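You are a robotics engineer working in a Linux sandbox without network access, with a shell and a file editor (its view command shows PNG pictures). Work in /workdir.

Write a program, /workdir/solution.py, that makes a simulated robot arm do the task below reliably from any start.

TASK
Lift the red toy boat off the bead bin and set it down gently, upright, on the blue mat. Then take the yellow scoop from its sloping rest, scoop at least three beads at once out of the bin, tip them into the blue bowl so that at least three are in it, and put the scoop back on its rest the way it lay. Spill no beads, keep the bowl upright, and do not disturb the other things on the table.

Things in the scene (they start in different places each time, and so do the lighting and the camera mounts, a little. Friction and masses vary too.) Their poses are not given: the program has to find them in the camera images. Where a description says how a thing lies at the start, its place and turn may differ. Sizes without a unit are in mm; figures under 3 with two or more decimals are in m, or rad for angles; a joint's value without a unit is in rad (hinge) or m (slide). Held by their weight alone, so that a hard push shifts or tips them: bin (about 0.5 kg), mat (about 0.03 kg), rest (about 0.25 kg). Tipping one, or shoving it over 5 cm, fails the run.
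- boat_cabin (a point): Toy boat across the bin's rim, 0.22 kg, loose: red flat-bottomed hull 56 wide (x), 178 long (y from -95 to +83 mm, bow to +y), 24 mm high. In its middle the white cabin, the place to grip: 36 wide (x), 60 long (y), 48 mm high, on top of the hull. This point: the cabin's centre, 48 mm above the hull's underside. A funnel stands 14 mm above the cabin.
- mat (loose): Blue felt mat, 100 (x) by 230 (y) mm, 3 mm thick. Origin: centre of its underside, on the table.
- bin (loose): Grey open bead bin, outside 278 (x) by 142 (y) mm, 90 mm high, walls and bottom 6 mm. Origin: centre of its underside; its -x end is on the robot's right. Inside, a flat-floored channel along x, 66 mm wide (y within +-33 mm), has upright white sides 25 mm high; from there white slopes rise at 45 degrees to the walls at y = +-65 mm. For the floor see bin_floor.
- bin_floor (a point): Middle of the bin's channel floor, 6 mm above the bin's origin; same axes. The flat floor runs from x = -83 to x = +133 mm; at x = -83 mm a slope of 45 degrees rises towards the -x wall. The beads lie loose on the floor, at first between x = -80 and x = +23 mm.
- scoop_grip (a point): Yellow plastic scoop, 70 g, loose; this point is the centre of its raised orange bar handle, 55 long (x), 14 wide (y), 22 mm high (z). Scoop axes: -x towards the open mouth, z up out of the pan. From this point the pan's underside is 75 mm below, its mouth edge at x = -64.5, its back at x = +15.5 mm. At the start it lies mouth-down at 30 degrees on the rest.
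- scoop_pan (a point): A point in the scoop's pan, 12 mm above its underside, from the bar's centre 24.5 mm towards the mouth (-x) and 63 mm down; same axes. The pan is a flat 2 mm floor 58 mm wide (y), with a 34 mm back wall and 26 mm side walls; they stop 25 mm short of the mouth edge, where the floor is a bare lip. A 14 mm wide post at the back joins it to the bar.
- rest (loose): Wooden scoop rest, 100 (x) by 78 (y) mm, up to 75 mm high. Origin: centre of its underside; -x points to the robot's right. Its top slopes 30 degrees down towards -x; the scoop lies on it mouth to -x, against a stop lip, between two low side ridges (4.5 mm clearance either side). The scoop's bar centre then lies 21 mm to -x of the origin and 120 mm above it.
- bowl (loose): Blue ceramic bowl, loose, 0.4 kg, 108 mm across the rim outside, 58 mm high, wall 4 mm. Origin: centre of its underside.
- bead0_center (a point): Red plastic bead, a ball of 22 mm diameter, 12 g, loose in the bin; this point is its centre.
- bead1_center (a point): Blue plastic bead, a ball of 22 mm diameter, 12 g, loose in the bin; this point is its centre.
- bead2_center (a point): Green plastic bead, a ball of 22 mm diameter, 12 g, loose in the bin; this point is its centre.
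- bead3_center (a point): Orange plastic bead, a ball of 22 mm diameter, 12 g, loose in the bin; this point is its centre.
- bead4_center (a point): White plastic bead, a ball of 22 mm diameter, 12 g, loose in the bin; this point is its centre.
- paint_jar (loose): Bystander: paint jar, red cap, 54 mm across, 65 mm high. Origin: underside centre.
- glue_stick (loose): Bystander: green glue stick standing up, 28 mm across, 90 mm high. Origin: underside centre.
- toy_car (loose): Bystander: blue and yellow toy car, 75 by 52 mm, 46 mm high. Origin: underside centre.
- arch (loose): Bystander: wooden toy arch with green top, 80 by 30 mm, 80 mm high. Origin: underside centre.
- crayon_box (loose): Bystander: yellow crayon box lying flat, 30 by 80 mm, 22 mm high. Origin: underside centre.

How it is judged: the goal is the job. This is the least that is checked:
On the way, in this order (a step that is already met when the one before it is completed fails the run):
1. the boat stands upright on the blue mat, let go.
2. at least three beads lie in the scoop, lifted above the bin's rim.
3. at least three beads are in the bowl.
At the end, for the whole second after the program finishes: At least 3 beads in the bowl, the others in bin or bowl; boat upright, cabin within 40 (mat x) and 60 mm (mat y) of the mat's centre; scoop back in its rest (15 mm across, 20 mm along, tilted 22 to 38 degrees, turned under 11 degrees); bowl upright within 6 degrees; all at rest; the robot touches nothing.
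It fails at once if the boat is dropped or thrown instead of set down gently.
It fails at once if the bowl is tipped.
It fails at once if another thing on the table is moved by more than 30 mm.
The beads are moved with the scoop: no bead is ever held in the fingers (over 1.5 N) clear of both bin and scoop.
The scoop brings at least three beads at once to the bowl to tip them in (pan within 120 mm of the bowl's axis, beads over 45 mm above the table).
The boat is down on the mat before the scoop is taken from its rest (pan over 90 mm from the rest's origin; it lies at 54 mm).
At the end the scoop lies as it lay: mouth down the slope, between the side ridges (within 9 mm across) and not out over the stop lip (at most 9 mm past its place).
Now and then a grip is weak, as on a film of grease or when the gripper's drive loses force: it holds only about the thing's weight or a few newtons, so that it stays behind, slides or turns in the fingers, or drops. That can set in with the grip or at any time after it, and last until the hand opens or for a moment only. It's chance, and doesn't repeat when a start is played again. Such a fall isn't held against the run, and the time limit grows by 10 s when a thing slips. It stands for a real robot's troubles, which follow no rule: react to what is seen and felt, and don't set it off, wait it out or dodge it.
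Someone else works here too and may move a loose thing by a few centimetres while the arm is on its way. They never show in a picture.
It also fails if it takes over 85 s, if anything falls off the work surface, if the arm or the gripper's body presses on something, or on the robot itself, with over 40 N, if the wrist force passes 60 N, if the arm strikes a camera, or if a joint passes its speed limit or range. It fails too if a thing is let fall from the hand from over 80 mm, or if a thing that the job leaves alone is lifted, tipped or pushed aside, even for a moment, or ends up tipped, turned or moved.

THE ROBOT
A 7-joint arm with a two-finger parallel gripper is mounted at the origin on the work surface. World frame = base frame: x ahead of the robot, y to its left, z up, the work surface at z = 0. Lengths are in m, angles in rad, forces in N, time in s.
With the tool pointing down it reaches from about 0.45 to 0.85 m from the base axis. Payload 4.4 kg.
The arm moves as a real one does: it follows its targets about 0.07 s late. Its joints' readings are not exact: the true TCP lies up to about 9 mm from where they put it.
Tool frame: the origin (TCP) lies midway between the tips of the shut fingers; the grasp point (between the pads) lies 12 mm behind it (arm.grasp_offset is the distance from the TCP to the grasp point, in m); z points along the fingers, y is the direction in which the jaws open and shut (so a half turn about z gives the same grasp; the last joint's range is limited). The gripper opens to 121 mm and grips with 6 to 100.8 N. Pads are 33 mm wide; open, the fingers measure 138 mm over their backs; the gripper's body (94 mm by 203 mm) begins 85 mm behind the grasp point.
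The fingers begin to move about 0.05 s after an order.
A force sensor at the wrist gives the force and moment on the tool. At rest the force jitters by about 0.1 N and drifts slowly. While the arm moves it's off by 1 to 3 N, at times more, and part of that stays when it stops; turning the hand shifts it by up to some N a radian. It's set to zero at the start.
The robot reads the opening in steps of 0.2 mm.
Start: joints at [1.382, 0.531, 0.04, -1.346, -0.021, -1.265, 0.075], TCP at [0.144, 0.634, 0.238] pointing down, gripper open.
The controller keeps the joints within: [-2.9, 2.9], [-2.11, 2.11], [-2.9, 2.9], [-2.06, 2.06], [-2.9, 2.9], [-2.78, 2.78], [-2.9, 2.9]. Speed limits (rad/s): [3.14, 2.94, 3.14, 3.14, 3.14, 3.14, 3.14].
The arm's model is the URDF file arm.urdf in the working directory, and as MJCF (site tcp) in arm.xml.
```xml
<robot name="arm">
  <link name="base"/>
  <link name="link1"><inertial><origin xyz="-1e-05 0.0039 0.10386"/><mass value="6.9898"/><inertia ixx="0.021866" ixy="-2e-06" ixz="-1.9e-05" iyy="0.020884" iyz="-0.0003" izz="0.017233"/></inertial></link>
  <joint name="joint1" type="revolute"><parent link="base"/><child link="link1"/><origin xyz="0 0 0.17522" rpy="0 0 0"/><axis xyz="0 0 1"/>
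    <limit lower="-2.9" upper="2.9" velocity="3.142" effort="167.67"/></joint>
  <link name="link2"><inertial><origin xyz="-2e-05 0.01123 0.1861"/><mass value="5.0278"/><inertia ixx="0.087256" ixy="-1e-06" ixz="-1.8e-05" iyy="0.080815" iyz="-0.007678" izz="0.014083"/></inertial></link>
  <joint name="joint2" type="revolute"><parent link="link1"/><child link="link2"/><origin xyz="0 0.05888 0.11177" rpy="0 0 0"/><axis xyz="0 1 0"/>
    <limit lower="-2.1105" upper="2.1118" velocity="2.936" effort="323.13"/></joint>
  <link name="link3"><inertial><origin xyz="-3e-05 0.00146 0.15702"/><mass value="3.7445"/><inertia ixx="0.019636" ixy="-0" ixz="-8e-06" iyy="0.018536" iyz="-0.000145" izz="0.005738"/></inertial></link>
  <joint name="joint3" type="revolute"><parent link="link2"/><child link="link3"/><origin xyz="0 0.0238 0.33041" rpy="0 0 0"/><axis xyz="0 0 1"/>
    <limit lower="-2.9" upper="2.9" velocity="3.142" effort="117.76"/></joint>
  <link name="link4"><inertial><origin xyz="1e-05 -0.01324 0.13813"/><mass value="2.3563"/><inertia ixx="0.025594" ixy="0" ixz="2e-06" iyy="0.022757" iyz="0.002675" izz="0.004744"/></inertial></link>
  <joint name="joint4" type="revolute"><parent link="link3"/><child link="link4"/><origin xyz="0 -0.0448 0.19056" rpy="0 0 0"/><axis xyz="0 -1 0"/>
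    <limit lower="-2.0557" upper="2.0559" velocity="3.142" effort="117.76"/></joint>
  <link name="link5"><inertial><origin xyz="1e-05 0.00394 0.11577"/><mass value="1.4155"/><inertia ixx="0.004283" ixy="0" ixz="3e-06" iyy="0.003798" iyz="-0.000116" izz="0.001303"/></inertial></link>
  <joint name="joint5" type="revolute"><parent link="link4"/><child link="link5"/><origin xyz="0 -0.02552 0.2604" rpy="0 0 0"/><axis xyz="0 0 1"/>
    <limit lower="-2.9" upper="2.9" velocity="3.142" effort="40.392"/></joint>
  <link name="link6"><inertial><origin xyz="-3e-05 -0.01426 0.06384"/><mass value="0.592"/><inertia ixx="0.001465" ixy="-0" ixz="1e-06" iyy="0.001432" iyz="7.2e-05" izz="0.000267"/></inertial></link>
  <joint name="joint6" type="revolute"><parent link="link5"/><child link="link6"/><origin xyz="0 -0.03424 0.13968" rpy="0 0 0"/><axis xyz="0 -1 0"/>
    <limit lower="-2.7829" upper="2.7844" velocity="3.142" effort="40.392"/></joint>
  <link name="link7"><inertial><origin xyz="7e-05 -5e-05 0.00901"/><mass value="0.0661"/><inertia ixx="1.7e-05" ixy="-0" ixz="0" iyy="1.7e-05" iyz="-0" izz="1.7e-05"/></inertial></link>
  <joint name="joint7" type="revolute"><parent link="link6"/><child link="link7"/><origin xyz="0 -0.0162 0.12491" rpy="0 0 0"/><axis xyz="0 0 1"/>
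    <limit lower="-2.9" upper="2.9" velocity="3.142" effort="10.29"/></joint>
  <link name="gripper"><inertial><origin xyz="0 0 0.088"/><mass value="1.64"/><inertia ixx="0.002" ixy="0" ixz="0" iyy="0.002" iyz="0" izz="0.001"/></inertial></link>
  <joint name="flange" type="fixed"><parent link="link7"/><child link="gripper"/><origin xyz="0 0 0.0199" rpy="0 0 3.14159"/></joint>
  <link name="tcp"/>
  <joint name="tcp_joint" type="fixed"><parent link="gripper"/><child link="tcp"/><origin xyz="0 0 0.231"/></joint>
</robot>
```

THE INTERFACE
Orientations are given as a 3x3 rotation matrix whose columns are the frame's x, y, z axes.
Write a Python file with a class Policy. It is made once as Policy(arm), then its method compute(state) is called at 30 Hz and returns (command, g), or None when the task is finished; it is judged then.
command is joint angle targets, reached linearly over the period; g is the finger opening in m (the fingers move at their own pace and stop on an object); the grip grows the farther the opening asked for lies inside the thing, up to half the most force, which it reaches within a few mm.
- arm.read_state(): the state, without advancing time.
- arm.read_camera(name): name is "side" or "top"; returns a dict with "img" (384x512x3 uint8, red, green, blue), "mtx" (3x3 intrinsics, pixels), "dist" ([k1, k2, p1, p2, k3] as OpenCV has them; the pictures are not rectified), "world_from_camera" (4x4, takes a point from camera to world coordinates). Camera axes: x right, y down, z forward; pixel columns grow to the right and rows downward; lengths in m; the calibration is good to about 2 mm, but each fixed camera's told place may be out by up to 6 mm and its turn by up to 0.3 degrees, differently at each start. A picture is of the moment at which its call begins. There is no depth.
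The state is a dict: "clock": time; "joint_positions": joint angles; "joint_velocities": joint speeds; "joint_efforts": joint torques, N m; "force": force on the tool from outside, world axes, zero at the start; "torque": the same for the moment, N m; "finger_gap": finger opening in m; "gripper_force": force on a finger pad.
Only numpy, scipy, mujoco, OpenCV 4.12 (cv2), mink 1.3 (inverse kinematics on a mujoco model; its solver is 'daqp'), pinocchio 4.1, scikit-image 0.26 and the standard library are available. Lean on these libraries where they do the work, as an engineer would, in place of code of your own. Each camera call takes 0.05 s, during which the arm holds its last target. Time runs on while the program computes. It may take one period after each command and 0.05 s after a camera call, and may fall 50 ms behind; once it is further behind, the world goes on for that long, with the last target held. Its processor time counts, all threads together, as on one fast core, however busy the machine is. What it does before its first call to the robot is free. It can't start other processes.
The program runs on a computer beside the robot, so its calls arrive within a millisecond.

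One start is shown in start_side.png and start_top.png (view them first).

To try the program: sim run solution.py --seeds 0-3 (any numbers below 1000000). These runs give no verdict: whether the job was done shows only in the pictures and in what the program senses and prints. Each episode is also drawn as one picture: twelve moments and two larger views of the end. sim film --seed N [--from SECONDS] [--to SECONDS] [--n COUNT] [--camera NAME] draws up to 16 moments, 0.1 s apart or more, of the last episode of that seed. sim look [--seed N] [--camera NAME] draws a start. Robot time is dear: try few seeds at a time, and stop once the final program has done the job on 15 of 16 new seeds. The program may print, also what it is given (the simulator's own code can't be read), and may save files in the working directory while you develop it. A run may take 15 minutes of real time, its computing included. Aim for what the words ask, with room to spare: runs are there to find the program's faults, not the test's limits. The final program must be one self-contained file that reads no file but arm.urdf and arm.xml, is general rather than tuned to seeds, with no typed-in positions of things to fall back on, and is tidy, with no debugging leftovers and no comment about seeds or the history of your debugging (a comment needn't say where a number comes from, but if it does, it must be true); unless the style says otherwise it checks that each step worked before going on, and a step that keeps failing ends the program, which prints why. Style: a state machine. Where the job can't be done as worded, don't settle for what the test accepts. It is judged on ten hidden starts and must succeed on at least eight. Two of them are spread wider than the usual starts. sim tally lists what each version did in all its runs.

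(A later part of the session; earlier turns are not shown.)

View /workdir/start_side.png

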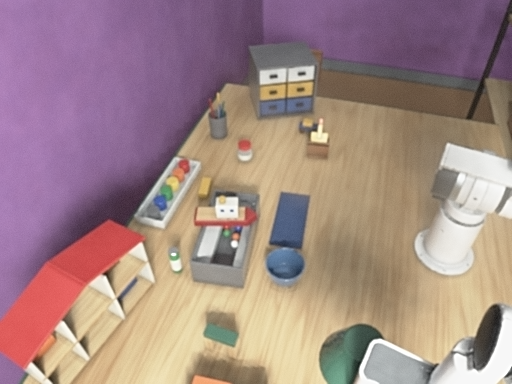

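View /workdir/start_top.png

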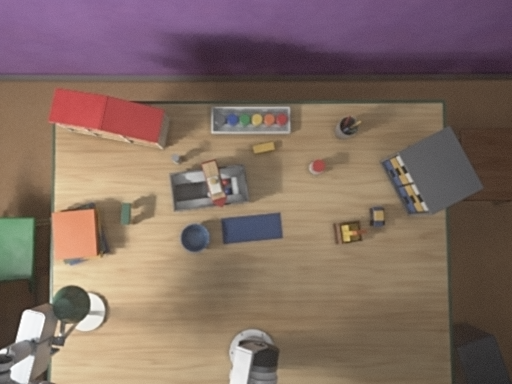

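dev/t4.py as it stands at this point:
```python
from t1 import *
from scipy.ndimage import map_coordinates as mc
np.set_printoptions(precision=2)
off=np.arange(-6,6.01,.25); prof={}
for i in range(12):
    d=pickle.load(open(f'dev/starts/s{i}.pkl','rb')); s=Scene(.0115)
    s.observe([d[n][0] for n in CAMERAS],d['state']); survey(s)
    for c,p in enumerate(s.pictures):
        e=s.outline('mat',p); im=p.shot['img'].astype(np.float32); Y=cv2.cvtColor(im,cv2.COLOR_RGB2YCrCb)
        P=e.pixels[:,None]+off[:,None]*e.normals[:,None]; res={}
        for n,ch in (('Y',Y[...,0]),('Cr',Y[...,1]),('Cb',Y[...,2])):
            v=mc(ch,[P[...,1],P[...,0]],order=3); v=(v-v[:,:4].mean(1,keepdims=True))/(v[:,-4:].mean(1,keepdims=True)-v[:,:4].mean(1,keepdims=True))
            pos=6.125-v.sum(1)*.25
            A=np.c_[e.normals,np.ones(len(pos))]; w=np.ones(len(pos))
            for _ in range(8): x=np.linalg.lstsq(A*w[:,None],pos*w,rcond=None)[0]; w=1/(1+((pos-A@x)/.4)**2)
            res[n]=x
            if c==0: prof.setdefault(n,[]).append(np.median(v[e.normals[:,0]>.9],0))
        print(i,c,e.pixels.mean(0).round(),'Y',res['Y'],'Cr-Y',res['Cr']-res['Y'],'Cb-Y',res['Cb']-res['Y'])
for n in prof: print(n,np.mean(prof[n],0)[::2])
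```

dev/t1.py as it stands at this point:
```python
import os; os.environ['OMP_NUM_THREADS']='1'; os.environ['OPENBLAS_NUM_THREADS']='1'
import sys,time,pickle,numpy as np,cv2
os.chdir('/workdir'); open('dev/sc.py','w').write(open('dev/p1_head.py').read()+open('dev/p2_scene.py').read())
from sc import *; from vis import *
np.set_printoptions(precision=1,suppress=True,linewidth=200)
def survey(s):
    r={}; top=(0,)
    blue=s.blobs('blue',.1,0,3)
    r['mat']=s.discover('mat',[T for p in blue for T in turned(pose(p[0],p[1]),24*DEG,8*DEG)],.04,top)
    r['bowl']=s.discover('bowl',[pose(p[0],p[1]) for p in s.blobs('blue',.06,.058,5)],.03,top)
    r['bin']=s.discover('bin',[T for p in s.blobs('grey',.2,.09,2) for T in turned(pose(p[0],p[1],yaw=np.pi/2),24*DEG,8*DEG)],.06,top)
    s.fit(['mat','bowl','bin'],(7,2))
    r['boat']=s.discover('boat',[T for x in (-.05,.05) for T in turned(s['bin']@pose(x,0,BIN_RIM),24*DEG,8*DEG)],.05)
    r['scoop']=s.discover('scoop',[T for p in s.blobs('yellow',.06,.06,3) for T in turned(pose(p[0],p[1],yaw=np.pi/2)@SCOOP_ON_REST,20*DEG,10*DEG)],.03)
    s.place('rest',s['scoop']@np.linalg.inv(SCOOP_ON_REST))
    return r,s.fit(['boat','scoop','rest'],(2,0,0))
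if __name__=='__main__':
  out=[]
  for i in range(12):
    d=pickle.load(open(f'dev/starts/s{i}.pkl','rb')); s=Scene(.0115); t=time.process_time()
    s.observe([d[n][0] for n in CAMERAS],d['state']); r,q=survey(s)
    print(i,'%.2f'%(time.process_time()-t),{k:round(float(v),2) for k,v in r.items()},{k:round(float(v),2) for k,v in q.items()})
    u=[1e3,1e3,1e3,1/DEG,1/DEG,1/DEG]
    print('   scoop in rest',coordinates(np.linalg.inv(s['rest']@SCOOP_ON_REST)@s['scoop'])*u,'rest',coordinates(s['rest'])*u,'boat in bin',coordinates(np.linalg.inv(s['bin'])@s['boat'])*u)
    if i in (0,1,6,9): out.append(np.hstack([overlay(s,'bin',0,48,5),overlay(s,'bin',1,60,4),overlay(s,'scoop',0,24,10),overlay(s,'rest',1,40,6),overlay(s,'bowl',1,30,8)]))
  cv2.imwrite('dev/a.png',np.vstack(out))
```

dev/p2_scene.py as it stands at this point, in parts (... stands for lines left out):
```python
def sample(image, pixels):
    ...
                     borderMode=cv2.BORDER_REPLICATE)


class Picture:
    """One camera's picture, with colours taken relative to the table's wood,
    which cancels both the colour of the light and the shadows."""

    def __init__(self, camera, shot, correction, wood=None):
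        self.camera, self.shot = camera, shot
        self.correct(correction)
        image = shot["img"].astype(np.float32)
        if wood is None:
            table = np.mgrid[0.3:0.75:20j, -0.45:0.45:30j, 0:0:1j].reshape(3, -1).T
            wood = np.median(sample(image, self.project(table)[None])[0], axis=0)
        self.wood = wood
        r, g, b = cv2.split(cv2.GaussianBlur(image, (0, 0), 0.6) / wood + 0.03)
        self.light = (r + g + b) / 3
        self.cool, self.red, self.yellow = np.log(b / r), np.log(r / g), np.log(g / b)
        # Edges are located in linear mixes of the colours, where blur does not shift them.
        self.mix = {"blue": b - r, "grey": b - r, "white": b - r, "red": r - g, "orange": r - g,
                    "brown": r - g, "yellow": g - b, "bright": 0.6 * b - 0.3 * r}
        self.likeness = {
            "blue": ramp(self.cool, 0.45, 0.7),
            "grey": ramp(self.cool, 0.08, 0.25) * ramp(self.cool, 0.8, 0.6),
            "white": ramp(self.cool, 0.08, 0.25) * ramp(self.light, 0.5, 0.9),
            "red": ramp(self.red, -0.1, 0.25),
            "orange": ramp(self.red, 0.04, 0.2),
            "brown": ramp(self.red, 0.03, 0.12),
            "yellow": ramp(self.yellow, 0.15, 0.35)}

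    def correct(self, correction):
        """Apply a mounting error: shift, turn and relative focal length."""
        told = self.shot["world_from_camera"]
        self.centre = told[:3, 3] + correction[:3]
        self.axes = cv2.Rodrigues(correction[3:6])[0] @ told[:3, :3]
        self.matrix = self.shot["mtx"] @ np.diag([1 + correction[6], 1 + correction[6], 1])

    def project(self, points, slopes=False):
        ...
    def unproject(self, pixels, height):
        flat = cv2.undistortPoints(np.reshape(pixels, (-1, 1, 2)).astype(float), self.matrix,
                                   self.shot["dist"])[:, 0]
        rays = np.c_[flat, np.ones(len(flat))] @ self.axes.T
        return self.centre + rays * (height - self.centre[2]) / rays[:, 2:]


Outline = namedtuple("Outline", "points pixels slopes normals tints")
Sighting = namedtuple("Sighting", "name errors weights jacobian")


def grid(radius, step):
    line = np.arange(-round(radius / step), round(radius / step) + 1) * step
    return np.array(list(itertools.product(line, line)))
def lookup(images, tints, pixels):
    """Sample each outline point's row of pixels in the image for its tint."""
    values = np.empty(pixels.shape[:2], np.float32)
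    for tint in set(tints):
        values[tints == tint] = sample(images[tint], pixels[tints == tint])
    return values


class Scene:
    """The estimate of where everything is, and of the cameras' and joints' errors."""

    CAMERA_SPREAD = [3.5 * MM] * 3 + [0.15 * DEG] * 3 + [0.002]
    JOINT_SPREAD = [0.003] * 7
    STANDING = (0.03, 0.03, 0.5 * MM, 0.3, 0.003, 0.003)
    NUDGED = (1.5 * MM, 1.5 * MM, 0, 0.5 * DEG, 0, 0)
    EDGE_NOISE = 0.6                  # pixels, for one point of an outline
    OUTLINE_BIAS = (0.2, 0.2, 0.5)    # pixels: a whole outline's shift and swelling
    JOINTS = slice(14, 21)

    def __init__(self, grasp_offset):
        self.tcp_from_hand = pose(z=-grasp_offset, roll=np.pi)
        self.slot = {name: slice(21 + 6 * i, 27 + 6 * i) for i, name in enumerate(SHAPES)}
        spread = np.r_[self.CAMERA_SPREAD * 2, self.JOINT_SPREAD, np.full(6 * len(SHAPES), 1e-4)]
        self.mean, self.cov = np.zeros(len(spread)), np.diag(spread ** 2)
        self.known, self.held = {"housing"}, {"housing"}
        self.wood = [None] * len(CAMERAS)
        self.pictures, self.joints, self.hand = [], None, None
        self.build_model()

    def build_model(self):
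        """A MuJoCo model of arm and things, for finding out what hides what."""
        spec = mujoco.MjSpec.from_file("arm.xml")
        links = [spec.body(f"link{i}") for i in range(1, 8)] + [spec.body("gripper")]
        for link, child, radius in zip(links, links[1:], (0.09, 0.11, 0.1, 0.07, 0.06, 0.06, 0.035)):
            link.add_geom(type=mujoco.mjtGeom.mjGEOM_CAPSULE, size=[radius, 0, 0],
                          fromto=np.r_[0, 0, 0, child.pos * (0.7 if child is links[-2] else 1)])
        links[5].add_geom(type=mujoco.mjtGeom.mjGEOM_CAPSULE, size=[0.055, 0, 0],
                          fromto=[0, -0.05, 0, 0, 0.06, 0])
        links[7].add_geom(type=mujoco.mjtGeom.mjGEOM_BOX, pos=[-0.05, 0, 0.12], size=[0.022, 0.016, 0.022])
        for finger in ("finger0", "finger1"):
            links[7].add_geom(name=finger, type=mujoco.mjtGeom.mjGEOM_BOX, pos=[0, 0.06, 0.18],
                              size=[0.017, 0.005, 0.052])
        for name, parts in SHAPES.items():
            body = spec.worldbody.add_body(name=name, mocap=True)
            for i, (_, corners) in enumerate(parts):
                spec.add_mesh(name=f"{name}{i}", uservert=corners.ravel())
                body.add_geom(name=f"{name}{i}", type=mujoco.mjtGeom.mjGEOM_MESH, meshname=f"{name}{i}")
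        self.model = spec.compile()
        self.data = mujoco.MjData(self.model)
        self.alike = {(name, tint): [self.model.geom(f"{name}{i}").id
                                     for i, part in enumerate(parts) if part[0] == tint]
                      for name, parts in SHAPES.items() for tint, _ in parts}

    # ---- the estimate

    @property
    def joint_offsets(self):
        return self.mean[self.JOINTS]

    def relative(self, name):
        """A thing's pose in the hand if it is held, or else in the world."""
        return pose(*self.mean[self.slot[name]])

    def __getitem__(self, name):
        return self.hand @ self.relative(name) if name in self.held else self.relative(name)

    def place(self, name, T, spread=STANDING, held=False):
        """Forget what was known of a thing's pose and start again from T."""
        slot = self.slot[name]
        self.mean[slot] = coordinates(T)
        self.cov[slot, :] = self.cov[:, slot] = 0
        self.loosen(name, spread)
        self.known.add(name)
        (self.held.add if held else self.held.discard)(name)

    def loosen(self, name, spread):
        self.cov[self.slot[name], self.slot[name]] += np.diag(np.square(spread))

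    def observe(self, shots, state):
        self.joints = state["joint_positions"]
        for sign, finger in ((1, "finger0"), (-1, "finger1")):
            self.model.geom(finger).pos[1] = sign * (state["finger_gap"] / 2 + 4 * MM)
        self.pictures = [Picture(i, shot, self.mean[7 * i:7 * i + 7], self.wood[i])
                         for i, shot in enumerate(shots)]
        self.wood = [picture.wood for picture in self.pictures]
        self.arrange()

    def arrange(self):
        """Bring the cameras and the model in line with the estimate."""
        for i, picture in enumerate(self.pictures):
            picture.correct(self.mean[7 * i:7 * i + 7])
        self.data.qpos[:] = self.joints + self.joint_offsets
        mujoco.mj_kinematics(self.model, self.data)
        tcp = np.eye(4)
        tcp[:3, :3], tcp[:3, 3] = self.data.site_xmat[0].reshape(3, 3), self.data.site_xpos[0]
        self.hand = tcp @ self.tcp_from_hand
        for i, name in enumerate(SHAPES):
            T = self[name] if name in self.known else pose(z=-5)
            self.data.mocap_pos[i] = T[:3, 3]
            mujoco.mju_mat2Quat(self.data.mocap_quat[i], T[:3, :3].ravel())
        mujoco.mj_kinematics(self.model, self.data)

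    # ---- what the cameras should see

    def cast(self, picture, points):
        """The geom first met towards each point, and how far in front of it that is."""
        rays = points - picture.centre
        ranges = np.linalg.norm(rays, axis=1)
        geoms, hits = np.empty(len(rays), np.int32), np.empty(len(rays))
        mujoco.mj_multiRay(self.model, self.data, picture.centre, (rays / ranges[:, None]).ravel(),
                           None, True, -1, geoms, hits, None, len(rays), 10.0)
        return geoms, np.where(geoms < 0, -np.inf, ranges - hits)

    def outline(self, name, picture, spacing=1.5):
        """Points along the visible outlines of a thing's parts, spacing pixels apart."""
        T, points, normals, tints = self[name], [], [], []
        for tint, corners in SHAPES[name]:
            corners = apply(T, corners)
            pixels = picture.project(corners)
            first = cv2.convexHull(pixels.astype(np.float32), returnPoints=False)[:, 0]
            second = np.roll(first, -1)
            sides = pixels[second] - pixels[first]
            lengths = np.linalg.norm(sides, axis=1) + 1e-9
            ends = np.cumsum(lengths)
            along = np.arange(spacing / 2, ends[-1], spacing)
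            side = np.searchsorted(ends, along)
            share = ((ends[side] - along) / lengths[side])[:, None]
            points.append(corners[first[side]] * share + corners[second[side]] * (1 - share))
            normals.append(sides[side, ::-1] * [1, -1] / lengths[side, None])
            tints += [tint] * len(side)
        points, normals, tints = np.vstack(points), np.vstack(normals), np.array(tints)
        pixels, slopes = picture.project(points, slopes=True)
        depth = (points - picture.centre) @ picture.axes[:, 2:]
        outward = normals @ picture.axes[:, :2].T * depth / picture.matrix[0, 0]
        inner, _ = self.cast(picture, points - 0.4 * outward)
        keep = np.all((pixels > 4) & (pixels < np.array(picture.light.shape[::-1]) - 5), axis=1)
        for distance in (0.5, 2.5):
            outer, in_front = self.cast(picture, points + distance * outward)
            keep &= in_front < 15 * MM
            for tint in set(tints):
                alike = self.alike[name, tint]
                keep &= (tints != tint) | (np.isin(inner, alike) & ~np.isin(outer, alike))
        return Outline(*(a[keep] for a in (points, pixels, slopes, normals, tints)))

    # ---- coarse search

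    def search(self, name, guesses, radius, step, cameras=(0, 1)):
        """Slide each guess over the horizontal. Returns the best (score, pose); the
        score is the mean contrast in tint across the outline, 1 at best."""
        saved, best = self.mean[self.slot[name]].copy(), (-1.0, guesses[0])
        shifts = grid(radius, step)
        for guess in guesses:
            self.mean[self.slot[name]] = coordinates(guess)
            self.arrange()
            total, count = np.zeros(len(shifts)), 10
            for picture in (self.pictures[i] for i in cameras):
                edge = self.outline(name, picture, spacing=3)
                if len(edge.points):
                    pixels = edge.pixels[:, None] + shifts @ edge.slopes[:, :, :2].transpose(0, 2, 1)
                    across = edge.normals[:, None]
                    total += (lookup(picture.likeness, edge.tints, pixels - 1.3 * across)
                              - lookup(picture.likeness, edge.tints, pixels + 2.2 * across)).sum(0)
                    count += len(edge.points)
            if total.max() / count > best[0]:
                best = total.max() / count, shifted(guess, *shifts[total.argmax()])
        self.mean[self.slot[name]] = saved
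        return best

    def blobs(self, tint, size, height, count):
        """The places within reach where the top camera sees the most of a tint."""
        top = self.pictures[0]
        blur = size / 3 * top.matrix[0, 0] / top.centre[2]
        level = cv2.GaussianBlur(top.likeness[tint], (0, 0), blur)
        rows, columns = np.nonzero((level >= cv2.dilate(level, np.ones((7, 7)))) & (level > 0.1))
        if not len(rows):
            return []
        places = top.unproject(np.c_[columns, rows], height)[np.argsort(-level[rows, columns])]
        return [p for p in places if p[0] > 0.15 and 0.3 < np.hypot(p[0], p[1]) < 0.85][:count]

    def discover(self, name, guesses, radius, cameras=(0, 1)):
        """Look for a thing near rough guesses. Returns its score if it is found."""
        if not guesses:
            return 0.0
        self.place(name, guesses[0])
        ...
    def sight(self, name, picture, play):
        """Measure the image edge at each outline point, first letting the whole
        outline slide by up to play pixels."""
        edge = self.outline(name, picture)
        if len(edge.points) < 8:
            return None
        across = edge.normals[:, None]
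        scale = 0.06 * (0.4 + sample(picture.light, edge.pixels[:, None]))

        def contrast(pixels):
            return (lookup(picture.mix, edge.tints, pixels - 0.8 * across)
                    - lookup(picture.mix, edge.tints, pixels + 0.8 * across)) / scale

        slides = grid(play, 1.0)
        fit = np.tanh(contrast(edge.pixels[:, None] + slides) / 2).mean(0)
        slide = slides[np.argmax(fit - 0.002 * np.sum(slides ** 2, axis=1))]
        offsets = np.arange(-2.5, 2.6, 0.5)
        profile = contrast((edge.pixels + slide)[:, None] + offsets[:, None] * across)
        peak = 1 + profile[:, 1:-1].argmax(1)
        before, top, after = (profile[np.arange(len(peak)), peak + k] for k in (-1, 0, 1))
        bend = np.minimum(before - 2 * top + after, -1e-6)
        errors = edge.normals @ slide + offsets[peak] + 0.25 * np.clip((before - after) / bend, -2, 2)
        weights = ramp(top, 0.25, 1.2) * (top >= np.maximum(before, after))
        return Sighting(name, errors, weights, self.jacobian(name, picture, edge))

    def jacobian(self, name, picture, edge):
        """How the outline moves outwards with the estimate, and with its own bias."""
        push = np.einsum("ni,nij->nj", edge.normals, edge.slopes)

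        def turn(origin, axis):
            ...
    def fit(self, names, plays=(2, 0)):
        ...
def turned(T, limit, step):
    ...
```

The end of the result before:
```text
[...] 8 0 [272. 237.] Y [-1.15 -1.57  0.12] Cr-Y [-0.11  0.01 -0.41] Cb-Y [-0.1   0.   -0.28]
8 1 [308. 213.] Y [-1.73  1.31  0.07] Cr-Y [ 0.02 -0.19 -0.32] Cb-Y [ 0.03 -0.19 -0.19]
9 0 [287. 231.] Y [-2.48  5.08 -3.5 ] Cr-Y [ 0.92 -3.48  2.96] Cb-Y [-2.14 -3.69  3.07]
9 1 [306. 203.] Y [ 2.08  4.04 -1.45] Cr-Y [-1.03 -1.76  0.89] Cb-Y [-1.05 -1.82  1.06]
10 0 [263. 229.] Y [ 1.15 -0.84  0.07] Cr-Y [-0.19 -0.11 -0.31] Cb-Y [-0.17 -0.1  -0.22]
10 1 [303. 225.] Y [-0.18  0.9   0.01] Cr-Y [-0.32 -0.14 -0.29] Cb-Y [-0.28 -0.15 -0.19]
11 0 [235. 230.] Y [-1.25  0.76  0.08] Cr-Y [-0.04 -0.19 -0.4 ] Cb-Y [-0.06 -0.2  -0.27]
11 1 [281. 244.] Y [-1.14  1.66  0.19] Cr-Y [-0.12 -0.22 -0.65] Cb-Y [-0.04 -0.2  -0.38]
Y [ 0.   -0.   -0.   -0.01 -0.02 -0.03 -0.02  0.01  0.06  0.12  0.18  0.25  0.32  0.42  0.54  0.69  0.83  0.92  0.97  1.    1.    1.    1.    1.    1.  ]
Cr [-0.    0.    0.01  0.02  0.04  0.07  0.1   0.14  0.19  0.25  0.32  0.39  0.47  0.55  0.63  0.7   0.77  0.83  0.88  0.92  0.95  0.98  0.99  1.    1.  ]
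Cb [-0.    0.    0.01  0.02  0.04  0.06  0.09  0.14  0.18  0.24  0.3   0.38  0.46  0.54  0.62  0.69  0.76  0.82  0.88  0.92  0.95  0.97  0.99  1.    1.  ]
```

```bash
cd /workdir/dev; cat > t5.py <<'E'
from t1 import *
np.set_printoptions(precision=2)
d=pickle.load(open(f'dev/starts/s0.pkl','rb')); s=Scene(.0115)
s.observe([d[n][0] for n in CAMERAS],d['state']); survey(s)
for k in range(3):
  for p in s.pictures:
    g=s.sight('mat',p,0); A=g.jacobian[:,-3:]; print(np.linalg.lstsq(A*g.weights[:,None],g.errors*g.weights,rcond=None)[0], g.weights.mean())
  s.fit(['mat'])
g=s.sight('mat',s.pictures[0],0); print(g.errors,g.weights)
E
python t5.py
```

```text
[ 0.2   1.   -0.33] 0.71206594
[-0.71 -0.06 -0.27] 0.7061636
[ 0.17  0.76 -0.35] 0.762619
[-0.56 -0.02 -0.23] 0.71681136
[ 0.14  0.62 -0.35] 0.80365115
[-0.48 -0.02 -0.19] 0.76411223
[-0.01 -0.23  0.04 -0.09  0.02 -2.5  -0.19 -0.54 -0.79 -2.5  -2.5  -2.5  -2.5  -2.5  -0.19  0.    0.03 -2.5   1.1   0.69  0.42  0.19  0.2   0.11  0.25  0.34  0.12  0.09  0.21  0.43  0.43 -2.5  -2.5
 -2.5  -2.5  -2.5  -2.5  -2.5  -2.5  -2.5  -0.15 -0.11 -0.09 -0.05  0.04 -0.07 -0.21 -0.3  -0.08 -0.01  0.13  0.2   0.32  0.29  0.3   0.38  0.59  0.82  0.61 -0.48 -0.56 -0.29 -0.4  -0.45 -0.49 -0.53
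 -0.48 -0.6  -0.7  -0.56 -0.54 -0.42 -0.36 -0.8  -0.94 -0.84 -0.87 -0.81 -0.64 -0.69 -0.79 -0.8  -0.85 -0.85 -0.86 -0.8  -0.68 -0.73 -0.99 -0.92 -0.88 -0.81 -0.79 -0.74 -0.95 -0.9  -0.87 -0.91 -0.85
 -0.82 -0.87 -0.98 -0.97 -1.   -0.97 -0.88 -0.84 -0.82 -0.81 -0.92 -0.91 -0.91 -1.   -0.8   0.45] [0.73 1.   1.   1.   0.94 0.   1.   1.   1.   0.   0.   0.   0.   0.   1.   0.74 0.49 0.   0.39 0.64 0.95 1.   1.   1.   1.   1.   1.   1.   1.   1.   1.   0.   0.   0.   0.   0.   0.   0.   0.
 0.   1.   1.   1.   1.   1.   1.   1.   1.   1.   1.   1.   1.   1.   1.   1.   1.   1.   0.83 0.45 1.   1.   1.   1.   1.   1.   1.   1.   1.   1.   1.   1.   1.   1.   1.   1.   1.   1.   1.
 1.   1.   1.   1.   1.   1.   1.   1.   1.   1.   1.   1.   1.   1.   1.   1.   1.   1.   1.   1.   1.   1.   1.   1.   1.   1.   1.   1.   1.   1.   1.   1.   1.   1.   1.   0.83 0.37]
```

```bash
cd /workdir/dev; cat >> t5.py <<'E'
p=s.pictures[0]; e=s.outline('mat',p); print(e.normals[::8].T, e.pixels[::8].T)
o=np.arange(-4,4.1,1)
for i in (10,35,55,100): print(e.normals[i], sample(p.mix['blue'],(e.pixels[i]+o[:,None]*e.normals[i])[None]),sample(p.light,(e.pixels[i]+o[:,None]*e.normals[i])[None]))
cv2.imwrite('dev/a.png',np.hstack([overlay(s,'mat',0,40,10),overlay(s,'mat',1,40,10)]))
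E
python t5.py | tail -14
```

View /workdir/dev/a.png

```text
[-0.48 -0.02 -0.19] 0.76411223
[-0.01 -0.23  0.04 -0.09  0.02 -2.5  -0.19 -0.54 -0.79 -2.5  -2.5  -2.5  -2.5  -2.5  -0.19  0.    0.03 -2.5   1.1   0.69  0.42  0.19  0.2   0.11  0.25  0.34  0.12  0.09  0.21  0.43  0.43 -2.5  -2.5
 -2.5  -2.5  -2.5  -2.5  -2.5  -2.5  -2.5  -0.15 -0.11 -0.09 -0.05  0.04 -0.07 -0.21 -0.3  -0.08 -0.01  0.13  0.2   0.32  0.29  0.3   0.38  0.59  0.82  0.61 -0.48 -0.56 -0.29 -0.4  -0.45 -0.49 -0.53
 -0.48 -0.6  -0.7  -0.56 -0.54 -0.42 -0.36 -0.8  -0.94 -0.84 -0.87 -0.81 -0.64 -0.69 -0.79 -0.8  -0.85 -0.85 -0.86 -0.8  -0.68 -0.73 -0.99 -0.92 -0.88 -0.81 -0.79 -0.74 -0.95 -0.9  -0.87 -0.91 -0.85
 -0.82 -0.87 -0.98 -0.97 -1.   -0.97 -0.88 -0.84 -0.82 -0.81 -0.92 -0.91 -0.91 -1.   -0.8   0.45] [0.73 1.   1.   1.   0.94 0.   1.   1.   1.   0.   0.   0.   0.   0.   1.   0.74 0.49 0.   0.39 0.64 0.95 1.   1.   1.   1.   1.   1.   1.   1.   1.   1.   0.   0.   0.   0.   0.   0.   0.   0.
 0.   1.   1.   1.   1.   1.   1.   1.   1.   1.   1.   1.   1.   1.   1.   1.   1.   1.   0.83 0.45 1.   1.   1.   1.   1.   1.   1.   1.   1.   1.   1.   1.   1.   1.   1.   1.   1.   1.   1.
 1.   1.   1.   1.   1.   1.   1.   1.   1.   1.   1.   1.   1.   1.   1.   1.   1.   1.   1.   1.   1.   1.   1.   1.   1.   1.   1.   1.   1.   1.   1.   1.   1.   1.   1.   0.83 0.37]
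[[ 1.    1.    1.   -0.09 -0.09 -0.09 -0.09 -0.09 -1.   -1.    0.09  0.09  0.09  0.09  0.09]
 [ 0.09  0.09  0.09  1.    1.    1.    1.    1.   -0.1  -0.1  -1.   -1.   -1.   -1.   -1.  ]] [[252.96 251.88 250.79 240.21 228.26 216.31 204.36 192.4  191.62 192.81 201.11 213.07 225.02 236.96 248.91]
 [224.03 235.96 247.93 248.49 247.4  246.32 245.23 244.15 233.82 221.88 218.57 219.65 220.74 221.82 222.91]]
[1.   0.09] [[ 0.41  0.32  0.24  0.18  0.1   0.04 -0.01 -0.02 -0.03]] [[0.62 0.66 0.79 0.95 1.04 1.06 1.06 1.07 1.07]]
[-0.09  1.  ] [[ 0.47  0.37  0.28  0.22  0.14  0.07  0.02 -0.02 -0.03]] [[0.66 0.64 0.72 0.94 1.07 1.13 1.13 1.1  1.08]]
[-0.09  1.  ] [[ 0.45  0.36  0.29  0.24  0.17  0.08  0.01 -0.01 -0.01]] [[0.67 0.7  0.85 1.09 1.22 1.2  1.15 1.14 1.17]]
[ 0.09 -1.  ] [[0.54 0.52 0.48 0.4  0.32 0.26 0.2  0.14 0.08]] [[0.67 0.66 0.64 0.64 0.73 0.91 1.1  1.18 1.19]]
```

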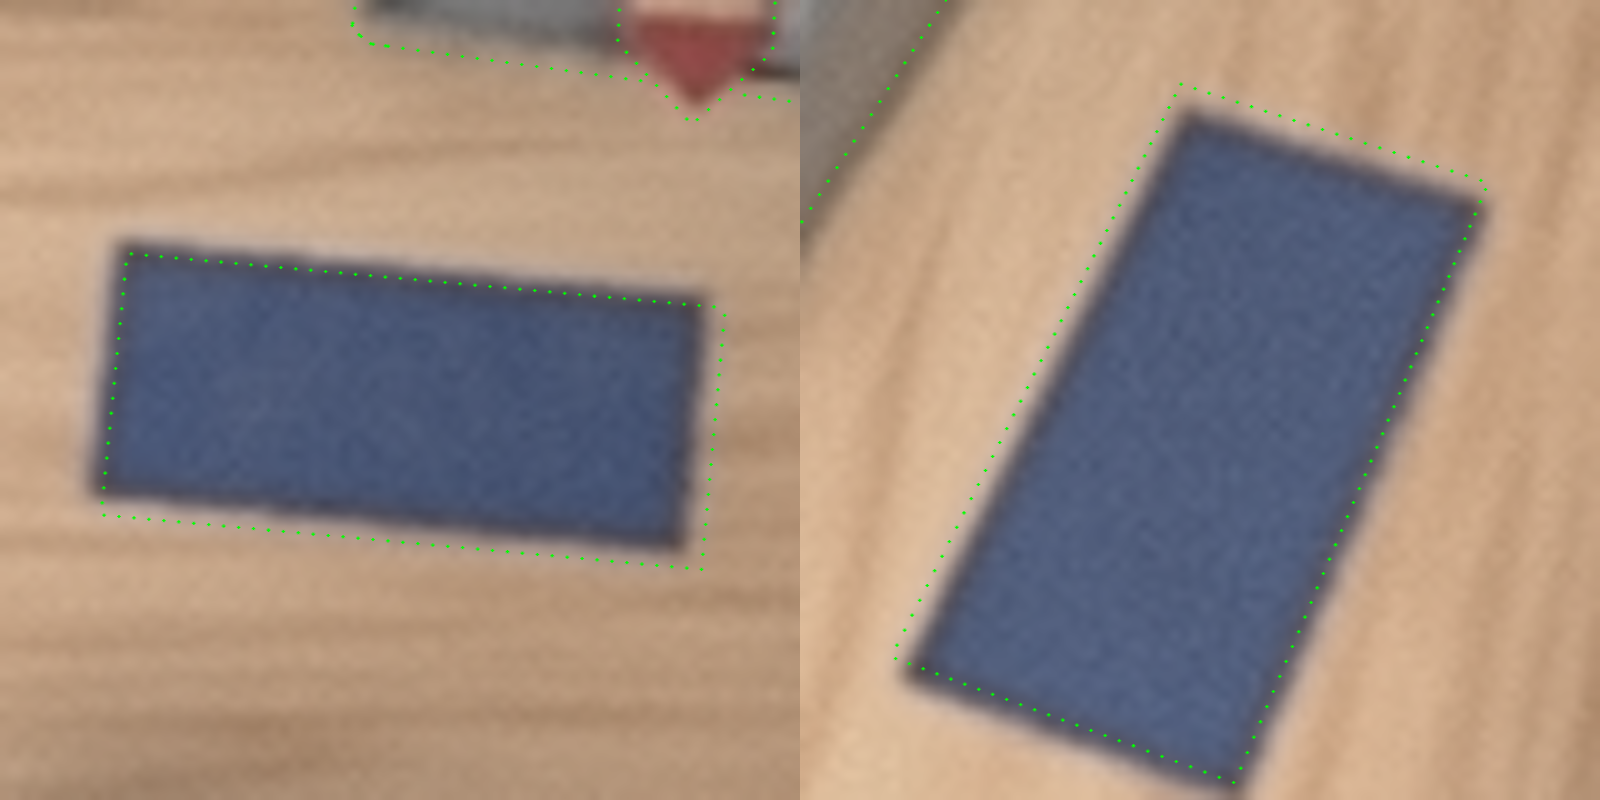

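```bash
cd /workdir/dev; python - <<'E'
s=open('p2_scene.py').read()
a=s.index('        r, g, b = cv2.split'); b=s.index('    def correct(')
s=s[:a]+'''        # The cameras blur colour more than brightness. Ratios of colours need both blurred alike.
        luma = cv2.cvtColor(image, cv2.COLOR_RGB2GRAY)
        soft = image + (cv2.GaussianBlur(luma, (0, 0), self.COLOUR_BLUR) - luma)[..., None]
        r, g, b = cv2.split(np.maximum(cv2.GaussianBlur(soft, (0, 0), 0.7), 0) / wood + 0.03)
        self.light = cv2.GaussianBlur(luma, (0, 0), 0.5) / wood.mean()
        self.cool, self.red, self.yellow = np.log(b / r), np.log(r / g), np.log(g / b)
        self.hue = {"blue": self.cool, "grey": self.cool, "white": self.cool, "bright": self.cool,
                    "red": self.red, "orange": self.red, "brown": self.red, "yellow": self.yellow}
        grey = ramp(self.cool, 0.05, 0.3) * ramp(self.cool, 0.8, 0.55)
        self.likeness = {
            "blue": ramp(self.cool, 0.3, 0.65), "grey": grey,
            "white": ramp(self.cool, 0.05, 0.25) * ramp(self.light, 0.5, 0.9),
            "red": ramp(self.red, -0.1, 0.25),
            "orange": ramp(self.red, 0.02, 0.15),
            "brown": ramp(self.red, 0.02, 0.12),
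            "yellow": ramp(self.yellow, 0.08, 0.35)}

'''+s[b:]
s=s.replace('''    def __init__(self, camera, shot, correction, wood=None):''','''    COLOUR_BLUR = 1.9   # pixels

    def __init__(self, camera, shot, correction, wood=None):''')
s=s.replace('"points pixels slopes normals tints"','"points pixels slopes normals tints outer"')
a=s.index('        inner, _ = self.cast'); b=s.index('    # ---- coarse search')
s=s[:a]+'''        keep = np.all((pixels > 4) & (pixels < np.array(picture.light.shape[::-1]) - 5), axis=1)
        keep &= self.cast(picture, points + 0.05 * outward)[1] < 1.5 * MM
        beyond, in_front = self.cast(picture, points + 2 * outward)
        outer = np.ones(len(points), bool)
        for tint in set(tints):
            outer &= (tints != tint) | ~np.isin(beyond, self.alike[name, tint])
        keep &= (in_front < 15 * MM) & (outer | (name in self.FINE_DETAIL))
        return Outline(*(a[keep] for a in (points, pixels, slopes, normals, tints, outer)))

'''+s[b:]
s=s.replace('''                edge = self.outline(name, picture, spacing=3)
''','''                edge = self.outline(name, picture, spacing=3)
                edge = Outline(*(a[edge.outer] for a in edge))
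''').replace('pixels - 1.3 * across','pixels - 1.5 * across').replace('pixels + 2.2 * across','pixels + 2.5 * across')
s=s.replace('''    JOINTS = slice(14, 21)''','''    FINE_DETAIL = ("scoop",)          # things whose parts show against each other
    JOINTS = slice(14, 21)''')
a=s.index('        across = edge.normals[:, None]\n        scale'); b=s.index('        return Sighting(')
s=s[:a]+'''        across = edge.normals[:, None]
        along = across[..., ::-1] * [1.2, -1.2]
        scale = 0.03 * (0.5 + sample(picture.light, edge.pixels[:, None]))

        def edginess(pixels):
            """A step in brightness, which is sharp, plus the step in tint, which is sure."""
            step = sum(sample(picture.light, pixels + k * along - 0.6 * across)
                       - sample(picture.light, pixels + k * along + 0.6 * across) for k in (-1, 0, 1)) / 3
            step = np.maximum(step, 0) if name == "housing" else np.abs(step)
            tint = (lookup(picture.hue, edge.tints, pixels - 1.5 * across)
                    - lookup(picture.hue, edge.tints, pixels + 1.5 * across))
            return np.log1p((step / scale) ** 2) / 2 + np.tanh(tint / 0.15) * edge.outer[:, None]

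        slides = grid(play, 1.0)
        fit = edginess(edge.pixels[:, None] + slides).mean(0)
        slide = slides[np.argmax(fit - 0.004 * np.sum(slides ** 2, axis=1))]
        offsets = np.arange(-2.5, 2.6, 0.5)
        profile = edginess((edge.pixels + slide)[:, None] + offsets[:, None] * across)
        crest = (profile[:, 1:-1] >= profile[:, :-2]) & (profile[:, 1:-1] >= profile[:, 2:])
        peak = 1 + np.argmax(crest * profile[:, 1:-1] * np.exp(-offsets[1:-1] ** 2 / 4), axis=1)
        before, top, after = (profile[np.arange(len(peak)), peak + k] for k in (-1, 0, 1))
        bend = np.minimum(before - 2 * top + after, -1e-6)
        errors = edge.normals @ slide + offsets[peak] + 0.25 * np.clip((before - after) / bend, -2, 2)
        weights = ramp(top, 0.4, 2.0) * (top >= np.maximum(before, after))
'''+s[b:]
a=s.index('        for finger in ("finger0", "finger1"):\n            links'); b=s.index('        for name, parts in SHAPES.items():\n            body')
s=s[:a]+s[b:]
s=s.replace('''        self.model = spec.compile()''','''        for _ in range(2):
            spec.worldbody.add_body(mocap=True).add_geom(type=mujoco.mjtGeom.mjGEOM_BOX,
                                                         size=[0.017, 0.004, 0.052])
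        self.model = spec.compile()''')
a=s.index('        self.joints = state["joint_positions"]'); b=s.index('        self.pictures = [Picture')
s=s[:a]+'        self.joints, self.gap = state["joint_positions"], state["finger_gap"]\n'+s[b:]
s=s.replace("self.pictures, self.joints, self.hand = [], None, None","self.pictures, self.joints, self.gap, self.hand = [], None, None, None")
s=s.replace('''        for i, name in enumerate(SHAPES):
            T = self[name] if name in self.known else pose(z=-5)
''','''        things = [self[name] if name in self.known else pose(z=-5) for name in SHAPES]
        fingers = [self.hand @ pose(y=side * (self.gap / 2 + 4 * MM), z=40 * MM) for side in (-1, 1)]
        for i, T in enumerate(things + fingers):
''')
open('p2_scene.py','w').write(s)
E
sed -i "s/for p in s.blobs('blue',.06,.058,5)\]/for p in s.blobs('blue',.06,.058,5) if np.linalg.norm(p-s['mat'][:3,3])>.13]/" t1.py
sed -i "s/if i in (0,1,6,9): .*/if i in (0,1,6,9): out.append(np.hstack([overlay(s,'bin',0,48,5),overlay(s,'bin',1,60,4),wire(s,'scoop',0,24,10),wire(s,'scoop',1,30,8),overlay(s,'bowl',1,30,8)]))/" t1.py
sed -i "s/return r,s.fit(\['boat','scoop','rest'\],(2,0,0))/return r,s.fit(['boat','scoop'],(2,0,0))/" t1.py
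python t1.py | cut -c1-200; python t4.py | cut -c1-50 | head -24
```

View /workdir/dev/a.png

```text
0 0.26 {'mat': 0.39, 'bowl': 0.49, 'bin': 0.59, 'boat': 0.44, 'scoop': 0.63} {'boat': 0.78, 'scoop': 0.77}
   scoop in rest [-1.4  2.5  0.8  2.  -0.1  1. ] rest [586.3 388.6  -0.   80.    0.    0. ] boat in bin [18.6  4.  90.5  5.8  0.  -0. ]
1 0.24 {'mat': 0.55, 'bowl': 0.57, 'bin': 0.67, 'boat': 0.43, 'scoop': 0.62} {'boat': 0.82, 'scoop': 0.74}
   scoop in rest [-0.4 -2.   0.2  0.9  0.   0.6] rest [ 462.7 -257.3   -0.    90.     0.     0. ] boat in bin [-14.1  -2.2  90.1  -2.1  -0.    0. ]
2 0.25 {'mat': 0.55, 'bowl': 0.67, 'bin': 0.61, 'boat': 0.46, 'scoop': 0.55} {'boat': 0.84, 'scoop': 0.74}
   scoop in rest [ 1.1  0.1 -0.7 -1.6 -0.  -1. ] rest [499.7 342.8   0.   96.    0.    0. ] boat in bin [  5.3   1.7  90.2 -10.7   0.1  -0.1]
3 0.25 {'mat': 0.39, 'bowl': 0.39, 'bin': 0.53, 'boat': 0.43, 'scoop': 0.52} {'boat': 0.81, 'scoop': 0.73}
   scoop in rest [ 0.8 -0.6 -0.5 -1.2 -0.  -0.7] rest [ 388.9 -328.7   -0.   100.     0.     0. ] boat in bin [-24.2  -2.2  90.7  -7.5  -0.   -0. ]
4 0.26 {'mat': 0.39, 'bowl': 0.42, 'bin': 0.49, 'boat': 0.42, 'scoop': 0.44} {'boat': 0.8, 'scoop': 0.79}
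   scoop in rest [-0.2  0.5  0.1 -3.5 -0.1 -2.1] rest [ 459.8 -245.3   -0.    94.     0.     0. ] boat in bin [ 5.3 -1.8 90.5 -7.2 -0.  -0.1]
5 0.25 {'mat': 0.47, 'bowl': 0.53, 'bin': 0.6, 'boat': 0.38, 'scoop': 0.63} {'boat': 0.77, 'scoop': 0.76}
   scoop in rest [-0.2 -0.3 -0.  -1.5 -0.  -0.9] rest [529.6 390.   -0.  100.    0.    0. ] boat in bin [-29.   -3.   90.  -10.9   0.1  -0. ]
6 0.26 {'mat': 0.38, 'bowl': 0.25, 'bin': 0.56, 'boat': 0.38, 'scoop': 0.58} {'boat': 0.77, 'scoop': 0.77}
   scoop in rest [-0.7 -0.9  0.5  2.7 -0.   1.5] rest [483.8 226.8  -0.   94.    0.    0. ] boat in bin [27.8  0.5 90.4 -3.7  0.1 -0. ]
7 0.27 {'mat': 0.45, 'bowl': 0.53, 'bin': 0.62, 'boat': 0.45, 'scoop': 0.5} {'boat': 0.83, 'scoop': 0.81}
   scoop in rest [ 1.3  3.2 -0.6 -2.5 -0.  -1.5] rest [ 580.5 -257.9   -0.    94.     0.     0. ] boat in bin [-13.1   2.6  90.3   7.5   0.1  -0.1]
8 0.26 {'mat': 0.51, 'bowl': 0.51, 'bin': 0.61, 'boat': 0.39, 'scoop': 0.52} {'boat': 0.85, 'scoop': 0.79}
   scoop in rest [-0.6  0.3  0.3 -1.1 -0.  -0.7] rest [ 514.3 -301.3   -0.    90.     0.     0. ] boat in bin [22.8 -2.9 90.5 -3.3  0.1 -0. ]
9 0.27 {'mat': 0.48, 'bowl': 0.61, 'bin': 0.6, 'boat': 0.41, 'scoop': 0.54} {'boat': 0.82, 'scoop': 0.81}
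   scoop in rest [-0.6 -0.4  0.4  0.7 -0.   0.4] rest [427.3 319.    0.   96.    0.    0. ] boat in bin [14.1  3.9 90.3 10.3 -0.1  0. ]
10 0.26 {'mat': 0.37, 'bowl': 0.25, 'bin': 0.57, 'boat': 0.38, 'scoop': 0.46} {'boat': 0.81, 'scoop': 0.85}
   scoop in rest [-0.8  0.2  0.5  0.1 -0.   0. ] rest [ 523.5 -287.8   -0.   100.     0.     0. ] boat in bin [ 1.2 -5.3 90.2  7.8 -0.  -0.1]
11 0.26 {'mat': 0.53, 'bowl': 0.57, 'bin': 0.62, 'boat': 0.4, 'scoop': 0.45} {'boat': 0.8, 'scoop': 0.83}
   scoop in rest [ 0.   0.   0.  -2.1 -0.  -1.2] rest [ 601.3 -374.3   -0.   100.     0.     0. ] boat in bin [-21.6   4.3  90.2 -10.    0.1  -0.1]
0 0 [221. 232.] Y [-0.11  0.04  0.08] Cr-Y [-0.09 
0 1 [287. 262.] Y [-0.08 -0.09  0.08] Cr-Y [ 0.11 
1 0 [264. 233.] Y [-0.22 -0.23  0.04] Cr-Y [ 0.16 
1 1 [300. 218.] Y [-0.67  0.3  -0.05] Cr-Y [ 0.6  
2 0 [247. 224.] Y [-0.11  0.78  0.13] Cr-Y [-0.05 
2 1 [287. 235.] Y [ 0.27 -0.03 -0.24] Cr-Y [-0.41 
3 0 [265. 221.] Y [0.07 0.13 0.29] Cr-Y [-0.2   0.
3 1 [285. 229.] Y [-0.37 -0.13  0.18] Cr-Y [ 0.16 
4 0 [243. 229.] Y [ 0.05  0.6  -0.  ] Cr-Y [-0.21 
4 1 [280. 244.] Y [-0.18 -0.01 -0.15] Cr-Y [-0.07 
5 0 [211. 233.] Y [-1.99  1.98 -1.85] Cr-Y [ 1.89 
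5 1 [287. 275.] Y [ 0.46  0.16 -0.11] Cr-Y [-0.7  
6 0 [259. 238.] Y [0.08 0.21 0.18] Cr-Y [-0.16 -0.
6 1 [297. 232.] Y [-0.01  0.08  0.2 ] Cr-Y [ 0.02 
7 0 [230. 239.] Y [ 0.21 -0.19  0.06] Cr-Y [-0.15 
7 1 [294. 250.] Y [0.03 0.26 0.16] Cr-Y [ 0.16 -0.
8 0 [271. 236.] Y [ 0.02 -0.05  0.3 ] Cr-Y [-0.15 
8 1 [306. 214.] Y [-0.07  0.09  0.17] Cr-Y [ 0.09 
9 0 [285. 232.] Y [-0.05  2.64 -2.27] Cr-Y [-0.3  
9 1 [307. 205.] Y [ 1.17  2.04 -1.72] Cr-Y [-1.17 
10 0 [260. 229.] Y [ 0.41 -0.05  0.27] Cr-Y [-0.22
10 1 [302. 226.] Y [-0.18  0.23  0.17] Cr-Y [ 0.12
11 0 [233. 230.] Y [0.   0.27 0.07] Cr-Y [-0.2  -0
11 1 [280. 246.] Y [ 0.21 -0.17  0.1 ] Cr-Y [-0.35
```

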